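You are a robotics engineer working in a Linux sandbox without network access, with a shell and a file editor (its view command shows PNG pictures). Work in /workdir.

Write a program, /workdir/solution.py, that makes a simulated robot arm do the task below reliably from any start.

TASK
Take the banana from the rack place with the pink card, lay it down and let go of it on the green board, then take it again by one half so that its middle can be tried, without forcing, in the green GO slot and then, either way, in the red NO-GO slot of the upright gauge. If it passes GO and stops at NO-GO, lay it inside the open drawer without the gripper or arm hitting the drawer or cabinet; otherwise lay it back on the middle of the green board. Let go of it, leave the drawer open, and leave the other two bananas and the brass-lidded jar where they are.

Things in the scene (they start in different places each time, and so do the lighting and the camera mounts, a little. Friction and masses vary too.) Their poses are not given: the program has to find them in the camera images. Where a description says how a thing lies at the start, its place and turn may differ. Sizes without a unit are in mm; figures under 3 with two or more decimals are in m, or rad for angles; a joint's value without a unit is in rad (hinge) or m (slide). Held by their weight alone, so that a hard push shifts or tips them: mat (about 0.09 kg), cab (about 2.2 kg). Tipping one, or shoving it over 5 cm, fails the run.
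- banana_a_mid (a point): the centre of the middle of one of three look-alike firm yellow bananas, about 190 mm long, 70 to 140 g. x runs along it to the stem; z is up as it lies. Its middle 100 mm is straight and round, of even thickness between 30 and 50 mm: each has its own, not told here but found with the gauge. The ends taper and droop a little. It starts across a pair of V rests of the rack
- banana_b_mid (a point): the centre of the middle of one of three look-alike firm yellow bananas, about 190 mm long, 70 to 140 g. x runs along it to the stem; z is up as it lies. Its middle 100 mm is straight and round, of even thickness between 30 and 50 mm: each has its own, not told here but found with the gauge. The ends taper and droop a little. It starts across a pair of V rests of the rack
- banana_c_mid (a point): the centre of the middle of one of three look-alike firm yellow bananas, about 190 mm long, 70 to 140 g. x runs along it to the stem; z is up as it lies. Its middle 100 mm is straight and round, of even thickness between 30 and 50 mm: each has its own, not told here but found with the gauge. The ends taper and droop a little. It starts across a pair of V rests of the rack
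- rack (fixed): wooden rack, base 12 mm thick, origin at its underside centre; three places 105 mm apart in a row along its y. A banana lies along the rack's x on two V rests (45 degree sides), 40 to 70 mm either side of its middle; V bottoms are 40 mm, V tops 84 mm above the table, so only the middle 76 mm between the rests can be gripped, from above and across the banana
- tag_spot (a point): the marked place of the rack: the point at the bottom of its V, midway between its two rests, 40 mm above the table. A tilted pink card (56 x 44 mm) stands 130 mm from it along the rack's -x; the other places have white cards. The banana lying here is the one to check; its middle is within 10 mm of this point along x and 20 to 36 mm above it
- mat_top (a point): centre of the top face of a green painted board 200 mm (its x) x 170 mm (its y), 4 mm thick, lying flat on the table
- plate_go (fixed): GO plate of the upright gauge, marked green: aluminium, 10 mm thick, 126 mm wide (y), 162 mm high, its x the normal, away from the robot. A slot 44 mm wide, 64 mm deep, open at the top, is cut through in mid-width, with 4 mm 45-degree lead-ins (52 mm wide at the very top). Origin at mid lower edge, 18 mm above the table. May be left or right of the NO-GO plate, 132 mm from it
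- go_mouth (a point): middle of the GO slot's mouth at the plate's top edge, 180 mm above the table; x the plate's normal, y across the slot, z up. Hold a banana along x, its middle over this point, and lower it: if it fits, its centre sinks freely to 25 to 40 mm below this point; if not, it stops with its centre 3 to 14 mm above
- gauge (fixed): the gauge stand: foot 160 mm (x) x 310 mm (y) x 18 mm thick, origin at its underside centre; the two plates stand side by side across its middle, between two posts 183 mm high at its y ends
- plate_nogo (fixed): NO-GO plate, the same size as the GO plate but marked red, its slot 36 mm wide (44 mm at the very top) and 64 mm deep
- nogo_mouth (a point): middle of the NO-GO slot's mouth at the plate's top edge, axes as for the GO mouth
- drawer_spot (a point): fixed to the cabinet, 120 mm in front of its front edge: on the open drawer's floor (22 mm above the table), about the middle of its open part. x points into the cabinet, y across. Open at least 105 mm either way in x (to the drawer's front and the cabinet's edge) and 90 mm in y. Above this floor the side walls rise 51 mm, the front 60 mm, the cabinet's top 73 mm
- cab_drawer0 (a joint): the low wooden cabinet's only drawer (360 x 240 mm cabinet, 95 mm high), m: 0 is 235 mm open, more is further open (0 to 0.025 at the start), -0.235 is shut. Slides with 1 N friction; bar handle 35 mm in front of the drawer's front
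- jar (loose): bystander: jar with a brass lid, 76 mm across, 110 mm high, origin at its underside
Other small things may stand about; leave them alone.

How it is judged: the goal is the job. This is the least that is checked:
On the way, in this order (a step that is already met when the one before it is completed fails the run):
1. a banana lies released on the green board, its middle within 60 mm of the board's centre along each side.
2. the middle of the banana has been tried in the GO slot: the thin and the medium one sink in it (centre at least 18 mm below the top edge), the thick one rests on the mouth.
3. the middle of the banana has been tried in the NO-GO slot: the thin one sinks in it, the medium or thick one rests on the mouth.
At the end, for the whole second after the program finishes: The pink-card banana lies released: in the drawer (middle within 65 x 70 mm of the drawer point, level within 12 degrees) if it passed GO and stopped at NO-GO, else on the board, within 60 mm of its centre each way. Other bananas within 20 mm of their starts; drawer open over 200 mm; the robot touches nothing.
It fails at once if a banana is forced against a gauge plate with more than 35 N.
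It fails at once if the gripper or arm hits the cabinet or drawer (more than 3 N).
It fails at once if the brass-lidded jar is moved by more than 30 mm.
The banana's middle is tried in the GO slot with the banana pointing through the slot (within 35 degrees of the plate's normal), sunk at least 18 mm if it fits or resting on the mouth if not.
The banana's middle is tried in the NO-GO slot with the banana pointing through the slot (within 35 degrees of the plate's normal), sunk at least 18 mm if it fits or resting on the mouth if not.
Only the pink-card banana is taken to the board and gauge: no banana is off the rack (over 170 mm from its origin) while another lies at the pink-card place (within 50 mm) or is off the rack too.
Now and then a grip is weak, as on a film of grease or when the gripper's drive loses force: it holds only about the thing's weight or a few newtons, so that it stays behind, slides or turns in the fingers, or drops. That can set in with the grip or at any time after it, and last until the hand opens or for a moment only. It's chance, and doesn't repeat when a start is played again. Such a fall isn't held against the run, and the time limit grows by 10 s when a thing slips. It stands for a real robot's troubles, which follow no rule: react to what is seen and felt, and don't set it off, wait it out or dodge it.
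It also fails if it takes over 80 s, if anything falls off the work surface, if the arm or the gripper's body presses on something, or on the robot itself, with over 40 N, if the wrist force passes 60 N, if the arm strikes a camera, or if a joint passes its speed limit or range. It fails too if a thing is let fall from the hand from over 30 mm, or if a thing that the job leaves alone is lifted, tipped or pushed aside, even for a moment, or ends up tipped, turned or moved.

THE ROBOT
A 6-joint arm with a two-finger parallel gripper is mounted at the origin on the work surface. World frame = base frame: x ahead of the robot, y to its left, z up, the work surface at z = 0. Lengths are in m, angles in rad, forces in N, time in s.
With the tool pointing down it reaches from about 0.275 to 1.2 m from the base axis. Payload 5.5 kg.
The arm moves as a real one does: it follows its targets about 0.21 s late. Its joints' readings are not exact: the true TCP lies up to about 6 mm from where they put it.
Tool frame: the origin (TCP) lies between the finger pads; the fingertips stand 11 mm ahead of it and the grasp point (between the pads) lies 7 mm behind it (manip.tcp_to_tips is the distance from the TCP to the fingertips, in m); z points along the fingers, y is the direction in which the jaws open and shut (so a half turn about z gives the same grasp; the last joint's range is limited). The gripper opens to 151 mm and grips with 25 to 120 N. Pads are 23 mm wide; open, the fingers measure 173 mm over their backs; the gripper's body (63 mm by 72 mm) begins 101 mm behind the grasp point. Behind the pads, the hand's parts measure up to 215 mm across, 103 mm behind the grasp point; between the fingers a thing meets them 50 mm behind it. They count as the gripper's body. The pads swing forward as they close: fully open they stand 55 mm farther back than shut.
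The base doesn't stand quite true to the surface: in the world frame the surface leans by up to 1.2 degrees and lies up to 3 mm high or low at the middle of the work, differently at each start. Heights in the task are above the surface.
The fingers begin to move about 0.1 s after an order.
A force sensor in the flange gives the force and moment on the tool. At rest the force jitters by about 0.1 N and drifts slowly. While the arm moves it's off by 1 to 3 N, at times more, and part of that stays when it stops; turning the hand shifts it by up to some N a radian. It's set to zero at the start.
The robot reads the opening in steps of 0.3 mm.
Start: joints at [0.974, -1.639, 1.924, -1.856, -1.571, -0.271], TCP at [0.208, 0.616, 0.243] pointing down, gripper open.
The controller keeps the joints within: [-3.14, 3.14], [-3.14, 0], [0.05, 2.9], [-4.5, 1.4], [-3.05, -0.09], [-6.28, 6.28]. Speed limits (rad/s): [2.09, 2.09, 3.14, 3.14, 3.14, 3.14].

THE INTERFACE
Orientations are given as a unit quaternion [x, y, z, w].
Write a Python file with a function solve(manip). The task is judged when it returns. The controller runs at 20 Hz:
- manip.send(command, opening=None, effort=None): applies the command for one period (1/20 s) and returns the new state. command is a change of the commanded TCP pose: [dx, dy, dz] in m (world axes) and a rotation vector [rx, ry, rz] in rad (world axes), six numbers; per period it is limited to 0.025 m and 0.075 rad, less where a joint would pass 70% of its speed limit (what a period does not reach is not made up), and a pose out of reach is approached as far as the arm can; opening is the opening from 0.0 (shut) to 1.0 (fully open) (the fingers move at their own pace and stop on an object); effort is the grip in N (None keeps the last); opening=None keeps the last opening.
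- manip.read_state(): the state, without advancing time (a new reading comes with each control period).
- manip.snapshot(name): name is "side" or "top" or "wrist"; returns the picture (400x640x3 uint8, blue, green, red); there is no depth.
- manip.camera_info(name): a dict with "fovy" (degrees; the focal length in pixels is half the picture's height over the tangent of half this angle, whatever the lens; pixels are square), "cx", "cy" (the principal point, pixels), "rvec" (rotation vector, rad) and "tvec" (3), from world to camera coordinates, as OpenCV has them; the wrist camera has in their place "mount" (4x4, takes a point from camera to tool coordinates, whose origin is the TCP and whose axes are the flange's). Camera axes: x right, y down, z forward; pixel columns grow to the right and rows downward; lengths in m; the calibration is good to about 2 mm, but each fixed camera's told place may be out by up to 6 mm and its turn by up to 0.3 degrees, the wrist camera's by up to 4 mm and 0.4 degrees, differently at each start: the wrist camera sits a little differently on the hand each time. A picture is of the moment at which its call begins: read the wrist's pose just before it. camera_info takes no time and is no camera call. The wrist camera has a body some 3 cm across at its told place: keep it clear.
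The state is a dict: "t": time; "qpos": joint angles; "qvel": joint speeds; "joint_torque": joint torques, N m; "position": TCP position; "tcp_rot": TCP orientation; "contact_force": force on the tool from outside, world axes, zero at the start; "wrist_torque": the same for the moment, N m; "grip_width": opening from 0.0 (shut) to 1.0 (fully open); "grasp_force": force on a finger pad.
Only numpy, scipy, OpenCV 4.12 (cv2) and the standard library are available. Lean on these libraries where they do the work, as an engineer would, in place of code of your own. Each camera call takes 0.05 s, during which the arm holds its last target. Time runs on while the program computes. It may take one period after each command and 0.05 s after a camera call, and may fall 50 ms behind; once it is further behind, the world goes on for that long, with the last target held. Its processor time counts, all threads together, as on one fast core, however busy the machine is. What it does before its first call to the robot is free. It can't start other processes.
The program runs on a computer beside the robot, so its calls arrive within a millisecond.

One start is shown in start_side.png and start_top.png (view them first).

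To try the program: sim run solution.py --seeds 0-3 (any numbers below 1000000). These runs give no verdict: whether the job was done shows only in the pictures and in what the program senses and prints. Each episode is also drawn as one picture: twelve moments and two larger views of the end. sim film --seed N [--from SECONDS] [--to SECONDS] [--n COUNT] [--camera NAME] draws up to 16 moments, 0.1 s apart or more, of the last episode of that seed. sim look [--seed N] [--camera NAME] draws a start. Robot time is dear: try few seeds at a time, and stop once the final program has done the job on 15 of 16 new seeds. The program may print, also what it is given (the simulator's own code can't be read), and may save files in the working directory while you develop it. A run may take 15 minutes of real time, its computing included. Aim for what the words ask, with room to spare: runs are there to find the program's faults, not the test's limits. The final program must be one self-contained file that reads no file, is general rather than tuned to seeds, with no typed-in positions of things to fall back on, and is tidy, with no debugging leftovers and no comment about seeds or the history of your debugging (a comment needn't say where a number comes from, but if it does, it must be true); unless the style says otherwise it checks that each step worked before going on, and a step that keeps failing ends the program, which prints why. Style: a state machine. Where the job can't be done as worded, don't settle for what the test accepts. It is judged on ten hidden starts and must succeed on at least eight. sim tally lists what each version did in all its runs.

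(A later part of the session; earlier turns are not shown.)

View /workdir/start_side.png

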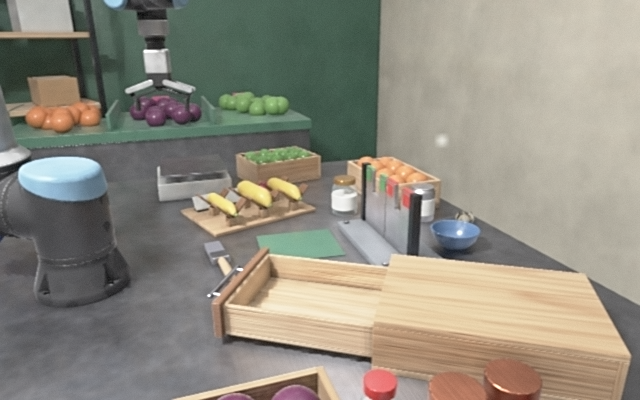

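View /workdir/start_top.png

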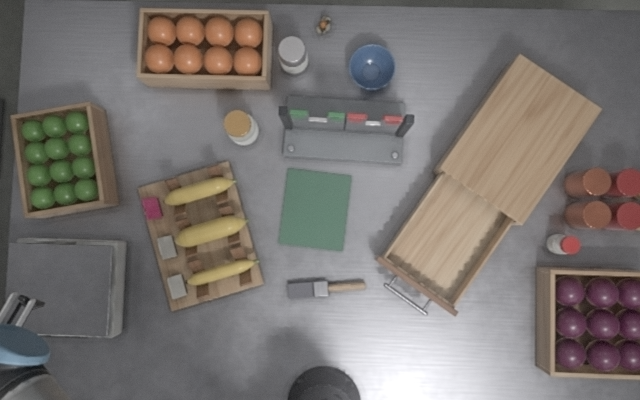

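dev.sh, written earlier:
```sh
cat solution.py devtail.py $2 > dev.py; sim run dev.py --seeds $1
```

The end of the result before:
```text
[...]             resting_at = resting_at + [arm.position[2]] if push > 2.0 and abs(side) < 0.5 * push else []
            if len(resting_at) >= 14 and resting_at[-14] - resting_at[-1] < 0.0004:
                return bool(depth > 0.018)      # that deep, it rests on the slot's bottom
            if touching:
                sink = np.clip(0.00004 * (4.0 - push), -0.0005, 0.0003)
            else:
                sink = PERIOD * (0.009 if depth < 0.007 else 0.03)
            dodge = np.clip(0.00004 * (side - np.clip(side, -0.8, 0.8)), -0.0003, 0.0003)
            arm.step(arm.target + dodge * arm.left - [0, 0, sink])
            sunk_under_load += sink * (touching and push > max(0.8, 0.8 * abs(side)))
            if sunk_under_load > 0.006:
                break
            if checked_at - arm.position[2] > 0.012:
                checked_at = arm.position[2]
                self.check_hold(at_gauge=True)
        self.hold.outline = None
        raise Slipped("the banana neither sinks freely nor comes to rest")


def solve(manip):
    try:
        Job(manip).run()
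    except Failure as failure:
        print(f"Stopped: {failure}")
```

```bash
cd /workdir; F='^ +[0-9.]+ s  (survey|locate|pick|carry_on|lay_on_board|sight_gauge|try_go|try_nogo|deliver)$|printed'; sim run solution.py --seeds 2000-2003 | grep -Ev "$F"
```

View /workdir/pics/film_67_1011.png

```text
seed 2000: stopped at 80.00 s: out of time (80.0 s, 0.09 s of it while the program computed)
  peaks (forces smoothed over 0.04 s; joint_speed as a share of its limit): {'wrist_N': 24.63, 'joint_speed': 0.5}
     24.7 s  the banana hangs about 28 degrees off level
     37.8 s  the banana hangs about 24 degrees off level
     50.5 s  the banana hangs about 26 degrees off level
     63.3 s  the banana hangs about 25 degrees off level
     76.1 s  the banana hangs about 25 degrees off level
seed 2001: ran (45.38 s, 0.07 s of it while the program computed)
  peaks (forces smoothed over 0.04 s; joint_speed as a share of its limit): {'wrist_N': 17.91, 'joint_speed': 0.55}
     32.2 s  GO: sinks, centre -31 mm from the top edge
     37.1 s  NO-GO: stops, centre +7 mm from the top edge
     44.0 s  done: the banana lies in the drawer
seed 2002: ran (45.52 s, 0.07 s of it while the program computed)
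  peaks (forces smoothed over 0.04 s; joint_speed as a share of its limit): {'wrist_N': 18.85, 'joint_speed': 0.56}
     31.7 s  GO: sinks, centre -31 mm from the top edge
     37.2 s  NO-GO: sinks, centre -31 mm from the top edge
     44.2 s  done: the banana lies on the board
seed 2003: ran (46.12 s, 0.07 s of it while the program computed)
  peaks (forces smoothed over 0.04 s; joint_speed as a share of its limit): {'wrist_N': 18.83, 'joint_speed': 0.55}
     32.1 s  GO: sinks, centre -31 mm from the top edge
     37.8 s  NO-GO: sinks, centre -31 mm from the top edge
     44.8 s  done: the banana lies on the board
seed 2000 drawn, picture: /workdir/pics/film_71_2000.png
seed 2001 drawn, picture: /workdir/pics/film_71_2001.png
seed 2002 drawn, picture: /workdir/pics/film_71_2002.png
seed 2003 drawn, picture: /workdir/pics/film_71_2003.png
4 run
```

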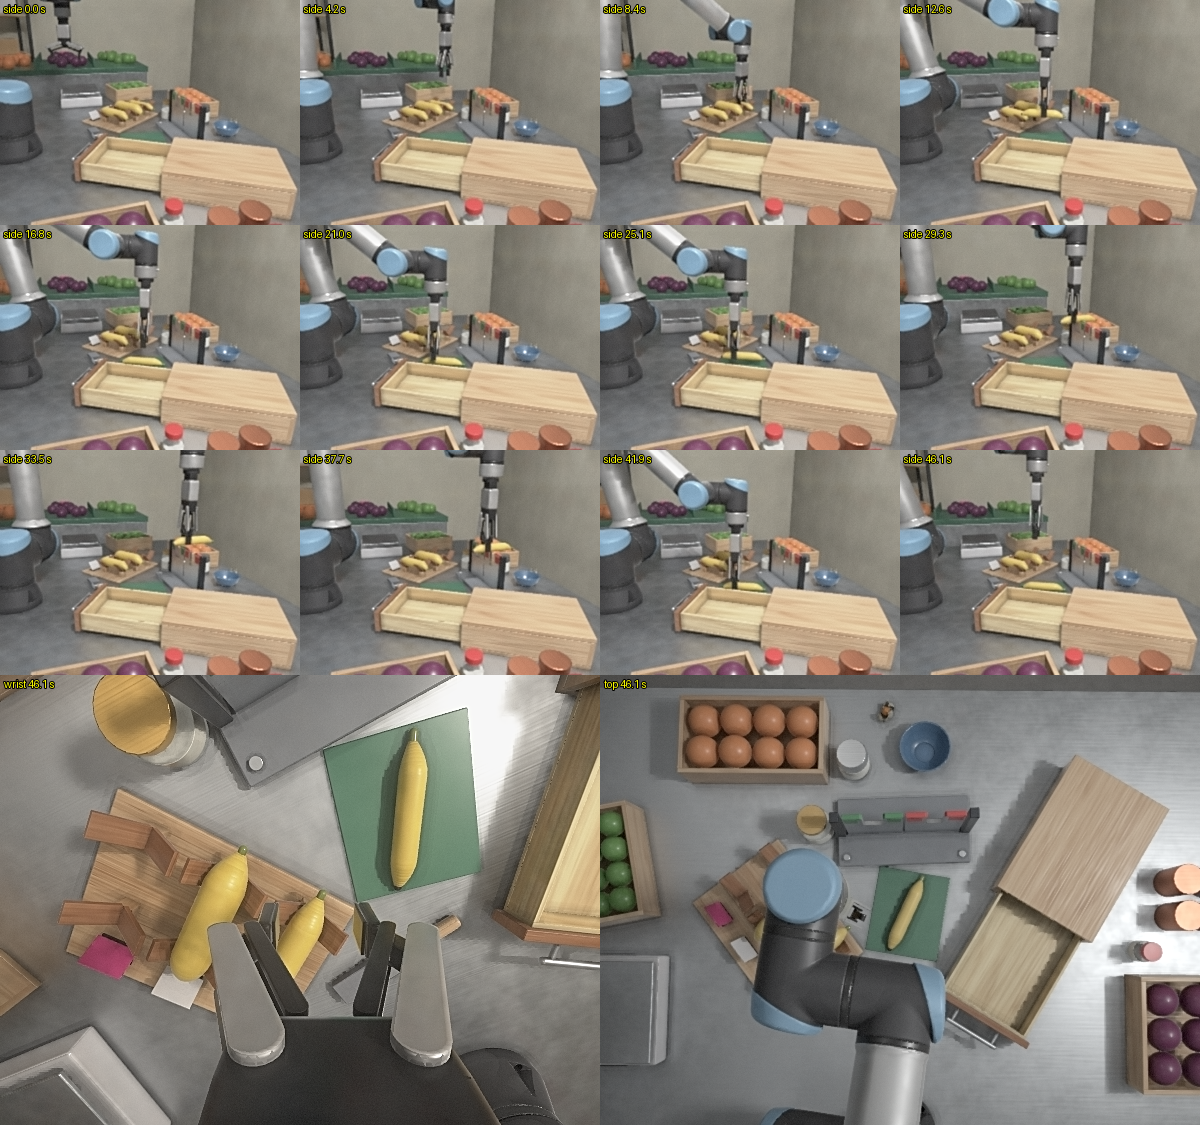

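View /workdir/pics/film_71_2000.png

```bash
cd /workdir; cat dev.sh lg.py; ls; cat t10.py
```

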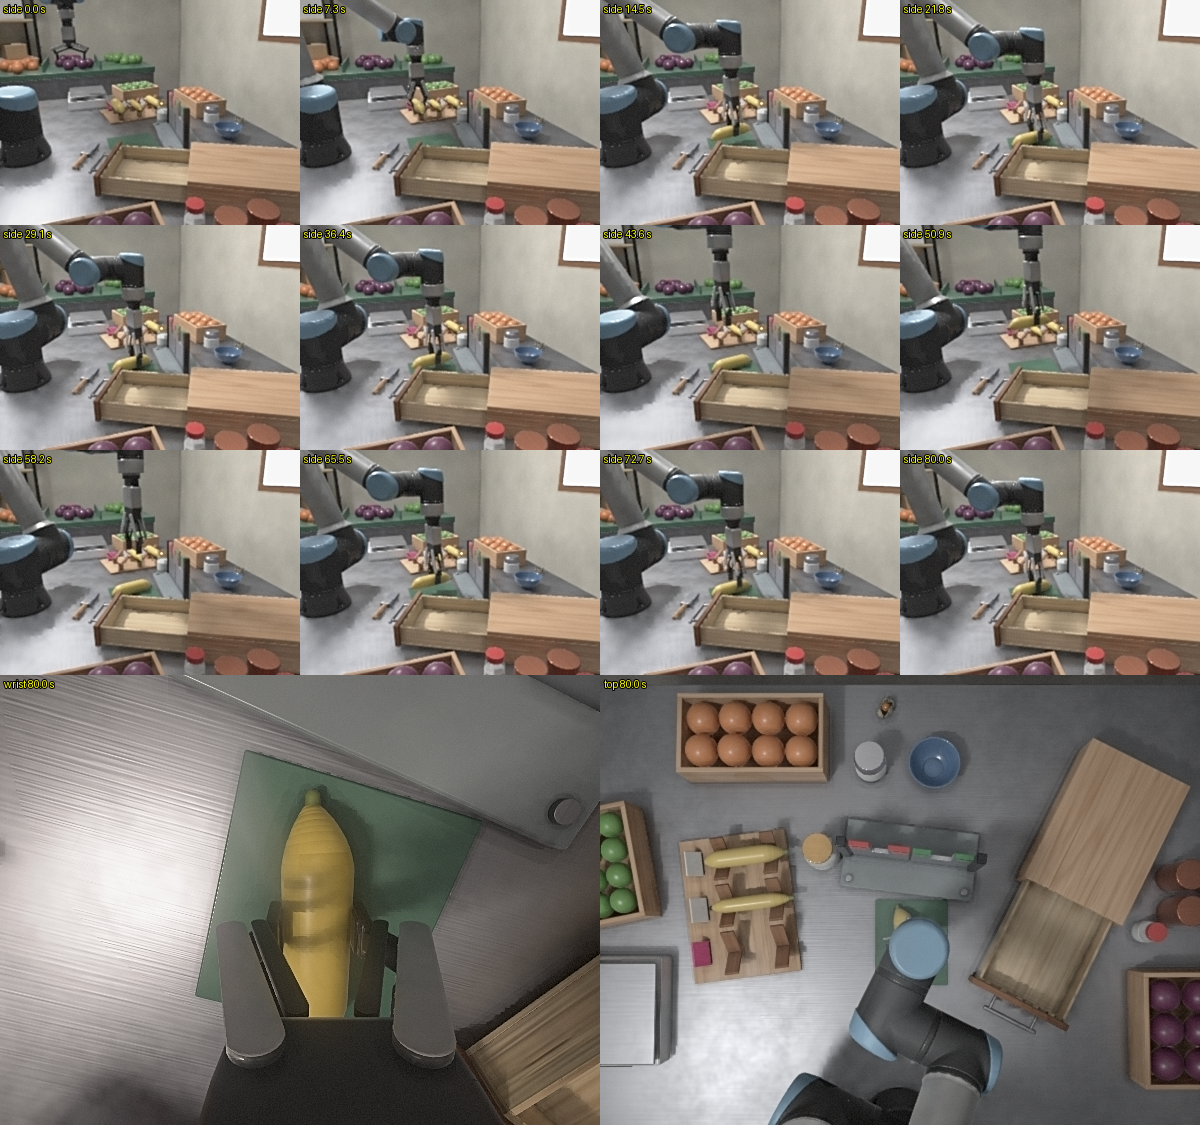

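```text
cat solution.py devtail.py $2 > dev.py; sim run dev.py --seeds $1
import pickle,sys,numpy as np,cv2,glob,os
from solution import *
np.set_printoptions(suppress=True,linewidth=220,precision=1)
def load(n): return pickle.load(open(glob.glob(f'd/run_*{n}.pk')[0],'rb'))
def rows(L,a,b,k=1):
    for s,c,kw in [l for l in L if a<=l[0]['t']<=b][::k]: print(f"{s['t']:.2f}",s['position']*1e3,(c[:3]*1e3).round(1),s['contact_force'],f"w={s['grip_width']*151:.1f} gf={s['grasp_force']:.0f}",s['wrist_torque']*100,kw or '')
def view(p):
    n,im,info,s=p
    if n=='wrist':
        R=Rotation.from_quat(s['tcp_rot']).as_matrix(); M=info['mount']
        return View(im,info,R@M[:3,:3],s['position']+R@M[:3,3])
    R=cv2.Rodrigues(info['rvec'])[0].T
    return View(im,info,R,-R@info['tvec'])
def sheet(P,a=0,b=999,crop=(0,330,170,490),cols=6,sc=1):
    I=[]
    for n,im,_,s in P:
        if a<=s['t']<=b:
            im=(im[crop[0]:crop[1],crop[2]:crop[3]] if n=='wrist' else cv2.resize(im,(crop[3]-crop[2],crop[1]-crop[0]))).copy(); cv2.putText(im,f"{s['t']:.1f}",(2,14),0,.5,(0,0,255),2); I.append(im)
    I+=[I[0]*0]*(-len(I)%cols)
    cv2.imwrite('m.png',cv2.resize(np.vstack([np.hstack(I[i:i+cols]) for i in range(0,len(I),cols)]),None,fx=sc,fy=sc))
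d
dev.py
dev.sh
dev_A.py
dev_B.py
dev_C.py
devtail.py
ed.py
f2.txt
f3.txt
inj.py
inj.sh
lg.py
m.png
m2.png
o.txt
o_A.txt
o_B.txt
o_C.txt
pics
probe.py
solution.py
start_side.png
start_top.png
stop30.py
t1.py
t10.py
t2.py
t3.py
t4.py
t5.py
t6.py
t7.py
t8.py
t9.py
v1.py
vis.py
from lg import *
import v1
for f in sorted(glob.glob('d/run_*')):
    L,P=pickle.load(open(f,'rb')); H=[];cur=[]
    for p in P:
        s=p[3]
        if p[0]=='wrist' and s['grasp_force']>1:
            x=Rotation.from_quat(s['tcp_rot']).apply([1,0,0]); fr=Frame(s['position'][:2],np.arctan2(x[1],x[0])); w=s['grip_width']*.151+5e-5*s['grasp_force']
            r=find_held(view(p),fr,s['position'][2]-tcp_above_axis(w),w,.038)
            if r: cur.append(r[:2])
        elif cur: H.append(np.array(cur)*1e3); cur=[]
    if cur: H.append(np.array(cur)*1e3)
    sc=Scene(view(P[0])); g=sc.target; b=[find_banana_near(view(p),g) for p in P[1:3]]
    print(f[-9:-3],[round(x.length*1e3) for x in b if x],' | '.join(f'{h[0,0]:.0f}/{h[0,1]:.0f} d {abs(h-h[0]).max(0)} both {abs(h-h[0]).min(1).max():.1f}' for h in H))
```

```bash
cd /workdir; cat stop30.py devtail.py; sh dev.sh 2000 stop30.py; ls -t d | head -3
```

```text
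def inject(s,c,k):
    if s.m.read_state()['t']>30: raise Failure('dev stop')
    return k


# ---- development logging (not part of the solution)
import pickle, time, os, traceback
_solve = solve
class _Spy:
    def __init__(s, m): s.m=m; s.log=[]; s.pics=[]; s.job=None
    def __getattr__(s, k): return getattr(s.m, k)
    def send(s, c, **k):
        if 'inject' in globals(): k = inject(s, c, k)
        st = s.m.send(c, **k); s.log.append((dict(st), np.array(c), k)); return st
    def snapshot(s, n):
        st = dict(s.m.read_state()); im = s.m.snapshot(n); s.pics.append((n, im, s.m.camera_info(n), st)); return im
def _trace(cls, name, fmt):
    f = getattr(cls, name)
    def g(self, *a, **k):
        r = f(self, *a, **k); self.say('    ' + name + ' ' + fmt(self, a, r)); return r
    setattr(cls, name, g)
mm = lambda v: "[" + " ".join(f"{x*1e3:.1f}" for x in np.ravel(v)) + "]"
_trace(Job, 'held_outline', lambda s, a, r: ('None' if r is None else mm(r)) + f" w={s.arm.opening*1e3:.1f} gf={s.arm.state['grasp_force']:.0f}")
_trace(Job, 'measure', lambda s, a, r: 'None' if r is None else f'{mm(r.mid)} d={mm(r.mid-a[0].mid)} w,l={mm([r.width,r.length])} yaw,pitch={np.degrees([r.yaw,r.pitch]).round(1)} table={mm(s.scene.table)}')
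_trace(Job, 'feel_into_slot', lambda s, a, r: f'{mm(s.arm.position)} table {mm(s.scene.table)} mouths {[mm(v) for v in s.mouths.values()]}')
def solve(manip):
    spy = _Spy(manip); job = spy.job = Job(spy)
    try: job.run()
    except Failure as e: print('Stopped:', e)
    except Exception: print(traceback.format_exc())
    finally:
        n = f'd/run_{time.time_ns()//10**6 % 10**9}.pk'; print(n)
        pickle.dump((spy.log, spy.pics), open(n, 'wb'))
seed 2000: ran (31.31 s, 0.11 s of it while the program computed)
  peaks (forces smoothed over 0.04 s; joint_speed as a share of its limit): {'wrist_N': 20.42, 'joint_speed': 0.5}
  printed:
      0.0 s  survey
      0.2 s  locate
      4.2 s      measure [426.5 310.6 74.2] d=[6.0 -0.5 6.2] w,l=[47.8 181.3] yaw,pitch=[-82.7  -0.6] table=[0.0]
      4.2 s  pick
      9.4 s      held_outline [93.6 85.2 1.5 48.3] w=45.1 gf=70
     10.0 s      held_outline [93.6 85.9 2.1 48.4] w=45.1 gf=72
     10.0 s  carry_on
     10.7 s  lay_on_board
     12.8 s      held_outline [93.6 85.2 -0.2 47.8] w=45.1 gf=72
     14.8 s      held_outline [93.6 85.2 0.1 48.4] w=45.1 gf=72
     17.2 s  locate
     18.8 s      measure [442.6 -25.4 8.1] d=[11.2 0.1 -26.7] w,l=[52.0 212.1] yaw,pitch=[14.5 28.5] table=[6.5]
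     18.8 s  pick
     22.7 s      held_outline [84.5 75.4 0.2 47.2] w=44.8 gf=71
     23.3 s      held_outline [83.8 75.4 0.2 47.6] w=44.8 gf=72
     23.3 s  carry_on
     24.2 s  lay_on_board
     24.5 s  the banana hangs about 28 degrees off level
    Stopped: dev stop
    d/run_228056300.pk
seed 2000 drawn, picture: /workdir/pics/film_72_2000.png
1 run
run_228056300.pk
run_227259208.pk
run_226664226.pk
```

```bash
cd /workdir; cat > t11.py <<'E'
from lg import *
L,P=load(228056300)
g=Banana(np.array([.4314,-.0255,.0348]),0,.048,.19)
I=[]
for p in P:
    if 17<p[3]['t']<19:
        v=view(p); x=Rotation.from_quat(p[3]['tcp_rot']).apply([1,0,0]); g.yaw=np.arctan2(x[1],x[0])
        print(p[3]['t'],v.eye*1e3,np.degrees(g.yaw))
        M=[]
        for m in v.banana_masks(g.mid,.05):
            print('  ',[(b.mid*1e3,round(np.degrees(b.yaw),1),round(b.width*1e3,1),round(b.length*1e3)) for b in find_bananas(v,m,g.mid[2])]); M.append(m)
        b=find_banana_near(v,g); print(b, np.degrees(b.yaw))
        im=p[1].copy(); fr=Frame(b.mid[:2],b.yaw)
        pts=v.project(np.c_[fr.world([(-b.length/2,-b.width/2),(b.length/2,-b.width/2),(b.length/2,b.width/2),(-b.length/2,b.width/2)]),[b.mid[2]]*4])
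        cv2.polylines(im,[pts.astype(np.int32)],True,(0,0,255),1)
        im2=p[1].copy(); cv2.drawContours(im2,[o[:,None] for o in outlines(M[1])],-1,(255,0,0),1)
        I.append(np.hstack([im,im2]))
cv2.imwrite('m.png',np.vstack(I))
E
python3 t11.py
```

View /workdir/m.png

```text
17.8083 [461.5  -3.6 426.3] 15.263004939699782
   [(array([432.8, -25.8,  34.8]), np.float64(-164.5), np.float64(53.9), 183)]
   [(array([432.8, -25.8,  34.8]), np.float64(-164.5), np.float64(53.9), 183)]
   [(array([432.8, -25.8,  34.8]), np.float64(-164.5), np.float64(53.9), 183)]
   [(array([432.8, -25.8,  34.8]), np.float64(-164.5), np.float64(53.9), 183)]
   [(array([432.8, -25.8,  34.8]), np.float64(-164.5), np.float64(53.9), 183)]
   [(array([432.8, -25.8,  34.8]), np.float64(-164.5), np.float64(53.9), 183)]
   [(array([433.5, -25.6,  34.8]), np.float64(-164.5), np.float64(53.9), 181)]
   []
Banana(mid=array([ 0.4, -0. ,  0. ]), yaw=np.float64(0.27121375648586843), width=np.float64(0.04865308202672463), length=np.float64(0.18266888595999622), pitch=0.0) 15.53940359252912
18.7583 [ 490.5 -117.9  426.3] 15.263470067325182
   [(array([431.4, -31.8,  34.8]), np.float64(-171.5), np.float64(61.7), 184)]
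   [(array([431.4, -31.8,  34.8]), np.float64(-171.5), np.float64(61.7), 184)]
   [(array([431.4, -31.8,  34.8]), np.float64(-171.5), np.float64(61.7), 184)]
   [(array([431.4, -31.8,  34.8]), np.float64(-171.5), np.float64(61.7), 184)]
   [(array([431.4, -31.8,  34.8]), np.float64(-171.5), np.float64(61.7), 184)]
   [(array([431.4, -31.8,  34.8]), np.float64(-171.5), np.float64(61.7), 184)]
   [(array([431.4, -31.8,  34.8]), np.float64(-171.6), np.float64(61.7), 184)]
   []
Banana(mid=array([ 0.4, -0. ,  0. ]), yaw=np.float64(0.12427084010143463), width=np.float64(0.06279468400354209), length=np.float64(0.1841918500678003), pitch=0.0) 7.120194654357308
```

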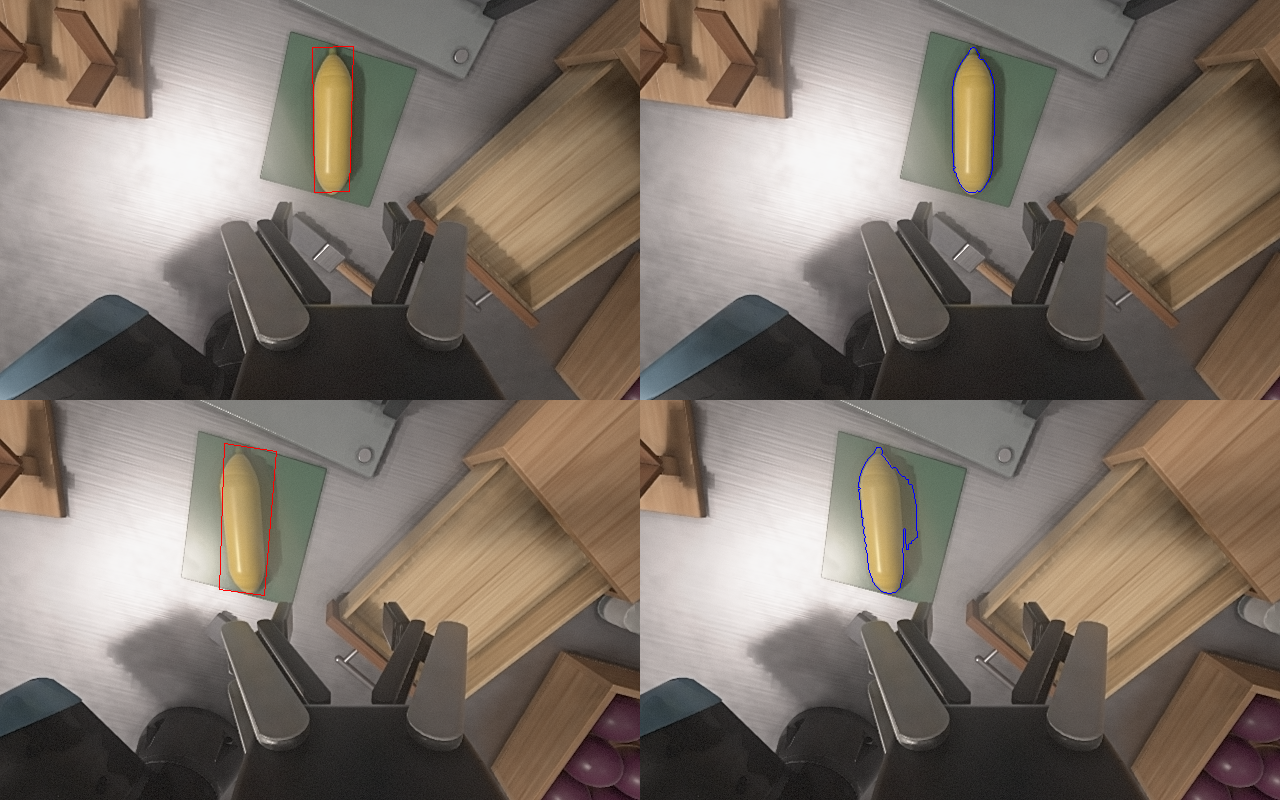

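```bash
cd /workdir; cat > t12.py <<'E'
from lg import *
import v1
L,P=load(228056300)
g=Banana(np.array([.4314,-.0255,.0348]),np.radians(15.3),.048,.19)
p=[p for p in P if 18<p[3]['t']<19][0]; v=view(p)
np.set_printoptions(precision=0)
for r in (80,110,140):
    print(v.hue[r,212:290:2].round()); print((v.sat[r,212:290:2]*100).round());print((v.val[r,212:290:2]*100).round())
print('stem');print(v.hue[42:60,238].round(),(v.sat[42:60,238]*100).round())
u=v1.View(p[1],p[2],v.rot,v.eye); b=v1.find_banana_near(u,g); print(b.mid*1e3,np.degrees(b.yaw),b.width)
E
python3 t12.py; diff v1.py solution.py; cat t8.py t5.py; ls d | wc -l
```

```text
[104. 102.  96.  77.  55.  48.  46.  45.  46.  45.  45.  45.  46.  46.  46.  46.  46.  47.  47.  47.  48.  49.  52.  58.  65.  71.  74.  76.  80.  85.  91. 101. 115. 126. 129. 131. 133. 135. 136.]
[10. 10. 11. 15. 22. 31. 38. 39. 40. 40. 39. 39. 39. 39. 39. 39. 38. 37. 36. 34. 32. 30. 25. 22. 18. 17. 16. 16. 16. 15. 15. 16. 14. 15. 17. 18. 18. 19. 19.]
[54. 54. 53. 52. 59. 70. 71. 71. 71. 70. 70. 68. 68. 65. 64. 62. 60. 57. 54. 51. 49. 48. 46. 39. 37. 37. 37. 38. 38. 38. 37. 37. 42. 46. 46. 46. 46. 46. 46.]
[105. 104. 102.  94.  71.  52.  47.  45.  45.  45.  45.  45.  45.  45.  46.  46.  46.  46.  46.  47.  47.  47.  48.  50.  52.  56.  61.  63.  65.  68.  70.  76.  83.  94. 101. 108. 114. 119. 123.]
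[ 9.  9.  9. 10. 15. 26. 35. 42. 43. 41. 37. 34. 36. 38. 38. 38. 38. 38. 38. 37. 36. 35. 33. 30. 26. 23. 20. 18. 18. 18. 17. 17. 16. 15. 15. 14. 14. 14. 15.]
[61. 60. 59. 58. 56. 65. 78. 79. 79. 79. 80. 82. 77. 73. 71. 69. 67. 64. 62. 59. 56. 52. 50. 48. 45. 39. 38. 38. 38. 38. 39. 39. 41. 45. 47. 48. 48. 47. 47.]
[103. 102. 103. 103. 102.  88.  60.  49.  47.  46.  47.  47.  49.  47.  46.  45.  45.  46.  45.  45.  45.  46.  46.  47.  49.  52.  56.  61.  63.  65.  67.  71.  75.  82.  90.  99. 104. 106. 108.]
[ 6.  6.  6.  7.  7.  9. 16. 30. 41. 44. 42. 37. 31. 34. 40. 42. 41. 41. 41. 40. 38. 36. 33. 30. 27. 23. 20. 17. 16. 16. 16. 15. 15. 15. 14. 13. 13. 13. 13.]
[76. 74. 72. 70. 68. 66. 64. 75. 81. 81. 82. 84. 89. 83. 78. 75. 74. 71. 67. 64. 61. 57. 54. 51. 50. 47. 41. 41. 41. 40. 41. 41. 42. 43. 45. 49. 50. 50. 50.]
stem
[101.  99.  96.  89.  83.  78.  75.  72.  70.  67.  62.  57.  53.  50.  48.  47.  46.  46.] [ 7.  9. 11. 13. 15. 16. 18. 19. 19. 20. 21. 23. 25. 26. 29. 31. 32. 33.]
[428. -28.  35.] 15.339774482496283 0.049517736988588634
65a66
> STEM_HUE = 57               # between the peel's yellow and the stem's green
134,135c135,136
< # How far a held banana seems to reach ahead of the fingers, its offset to their left, and its thickness
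< Outline = namedtuple("Outline", "reach side girth")
---
> # How far ahead of the fingers a held banana and its yellow peel seem to end, its offset to their left, its thickness
> Outline = namedtuple("Outline", "reach peel side girth")
188a190
>         least_sat = peel_sat * np.where(self.hue > STEM_HUE, 0.45, 0.6)
190c192
<         likeness *= (self.hue < 85) & (self.sat > 0.6 * peel_sat) & (self.val > 0.12)
---
>         likeness *= (self.hue < 85) & (self.sat > least_sat) & (self.val > 0.12)
301a304
>     yellow = view.rectify((view.hue < STEM_HUE).astype(np.uint8), hand, xs, ys, z) > 0
307,309c310,312
<             peel = labels == seed
<             spill = peel[:, [0, -1]].mean()
<             options.append((spill, xs[np.flatnonzero(peel.any(axis=1))[-1]]))
---
>             whole = labels == seed
>             ends = [xs[rows].max(initial=0.0) for rows in (whole.any(axis=1), (whole & yellow).sum(axis=1) > 8)]
>             options.append((whole[:, [0, -1]].mean(), ends))
312,313c315,316
<     least = min(spill for spill, _ in options)
<     reach = second_of(reach for spill, reach in options if spill <= least + 0.005)
---
>     least_spill = min(spill for spill, _ in options)
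>     reach, peel = second_of(ends for spill, ends in options if spill <= least_spill + 0.005)
315c318
<     return Outline(reach, np.median(edges[:3].mean(axis=1)), np.median(edges[2:, 0] - edges[2:, 1]))
---
>     return Outline(reach, peel, np.median(edges[:3].mean(axis=1)), np.median(edges[2:, 0] - edges[2:, 1]))
1031c1034
<         """Whether the grip has its force and the banana's tip shows where it did when taken.
---
>         """Whether the grip has its force and the banana's end shows where it did when taken.
1033c1036,1037
<         At the gauge its girth counts too: a banana that has moved up or down looks thicker or thinner.
---
>         A glint can hide the stem, so the peel's end may vouch for it. At the gauge the girth counts
>         too: a banana that has moved up or down looks thicker or thinner.
1036,1038c1040,1043
<         return (self.arm.grip_force > GRIP_FORCE / 2 and now is not None
<                 and abs(now.reach - then.reach) < (0.004 if self.hold.grip else 0.008)
<                 and (not at_gauge or 0.9 < now.girth / self.width < 1.13))
---
>         if now is None or self.arm.grip_force < GRIP_FORCE / 2:
>             return False
>         moved = min(abs(now.reach - then.reach), abs(now.peel - then.peel))
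>         return moved < (0.004 if self.hold.grip else 0.008) and (not at_gauge or 0.9 < now.girth / self.width < 1.13)
from t5 import *
import solution
bad=[]
for i in range(91):
    v=View(cv2.imread(f'd/top_{i}.png'),info,R,-R@info['tvec'])
    r=[f.__name__ for f in (find_rack,find_gauge,find_board,find_cabinet) if f(v) is None]
    if len(find_bystanders(v))<1: r.append(f'lids {len(find_lids(v))}')
    if r: print(i,r); bad.append(i)
    else:
        try: Scene(v).board_spot(.04,[0,.038])
        except Failure: print(i,'no room')
import time,sys
from solution import *
info={'fovy': 44.12052774631238, 'cx': 321.0228944294955, 'cy': 196.744520901972, 'rvec': np.array([ 2.17701017, -2.19370181,  0.0590123 ]), 'tvec': np.array([0.00270612, 0.54179603, 1.23499959])}
R=cv2.Rodrigues(info['rvec'])[0].T
def draw(im,v,sc,spot=None,w=.048):
    def poly(xy,z,c): cv2.polylines(im,[np.rint(v.project(np.c_[xy,np.full(len(xy),z)])*8).astype(np.int32)],True,c,1,cv2.LINE_AA,3)
    for b in sc.blocks(): poly(b.corners()[[4,5,7,6],:2],b.top+sc.table,(255,0,0))
    poly(sc.board.world(BOARD_HALF*[[1,1],[1,-1],[-1,-1],[-1,1]]),.004+sc.table,(0,255,255))
    t=sc.target; poly([t.mid[:2],t.mid[:2]+.1*heading(t.yaw)],.068,(0,0,255))
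    if spot: poly(spot.world(np.array([.095,w/2])*[[1,1],[1,-1],[-1,-1],[-1,1]]),.02,(0,0,255))
if __name__=='__main__':
  O=[]
  import glob,pickle
  for i,f in enumerate(sorted(glob.glob('d/cal_*'))):
    im,info=pickle.load(open(f,'rb')); im=im.copy(); R=cv2.Rodrigues(info['rvec'])[0].T; t=time.process_time(); v=View(im,info,R,-R@info['tvec']); spot=None
    try:
        sc=Scene(v); t1=time.process_time()
        try: spot=sc.board_spot(.048,[0,HALF_GRIP])
        except Failure as e: print(e)
        t2=time.process_time()
        d=sc.drawer_spot(.04,[HALF_GRIP])
        print(i,round(t1-t,2),round(t2-t1,2),sc.go_side,round(sc.drawer_length,3),len(sc.bystanders),spot and ((sc.board.local(spot.xy)*1e3).round(),np.degrees(spot.yaw-sc.board.yaw).round()),(sc.drawer.local(d.xy)*1e3).round(),np.degrees(d.yaw-sc.drawer.yaw).round())
        draw(im,v,sc,spot)
    except (LookupError,Failure) as e: print(i,e)
    O.append(im[:340,120:600])
  O=O[10:]
  cv2.imwrite('m.png',cv2.resize(np.vstack([np.hstack(O[i:i+4]) for i in range(0,len(O),4)]),None,fx=1,fy=1))
155
```

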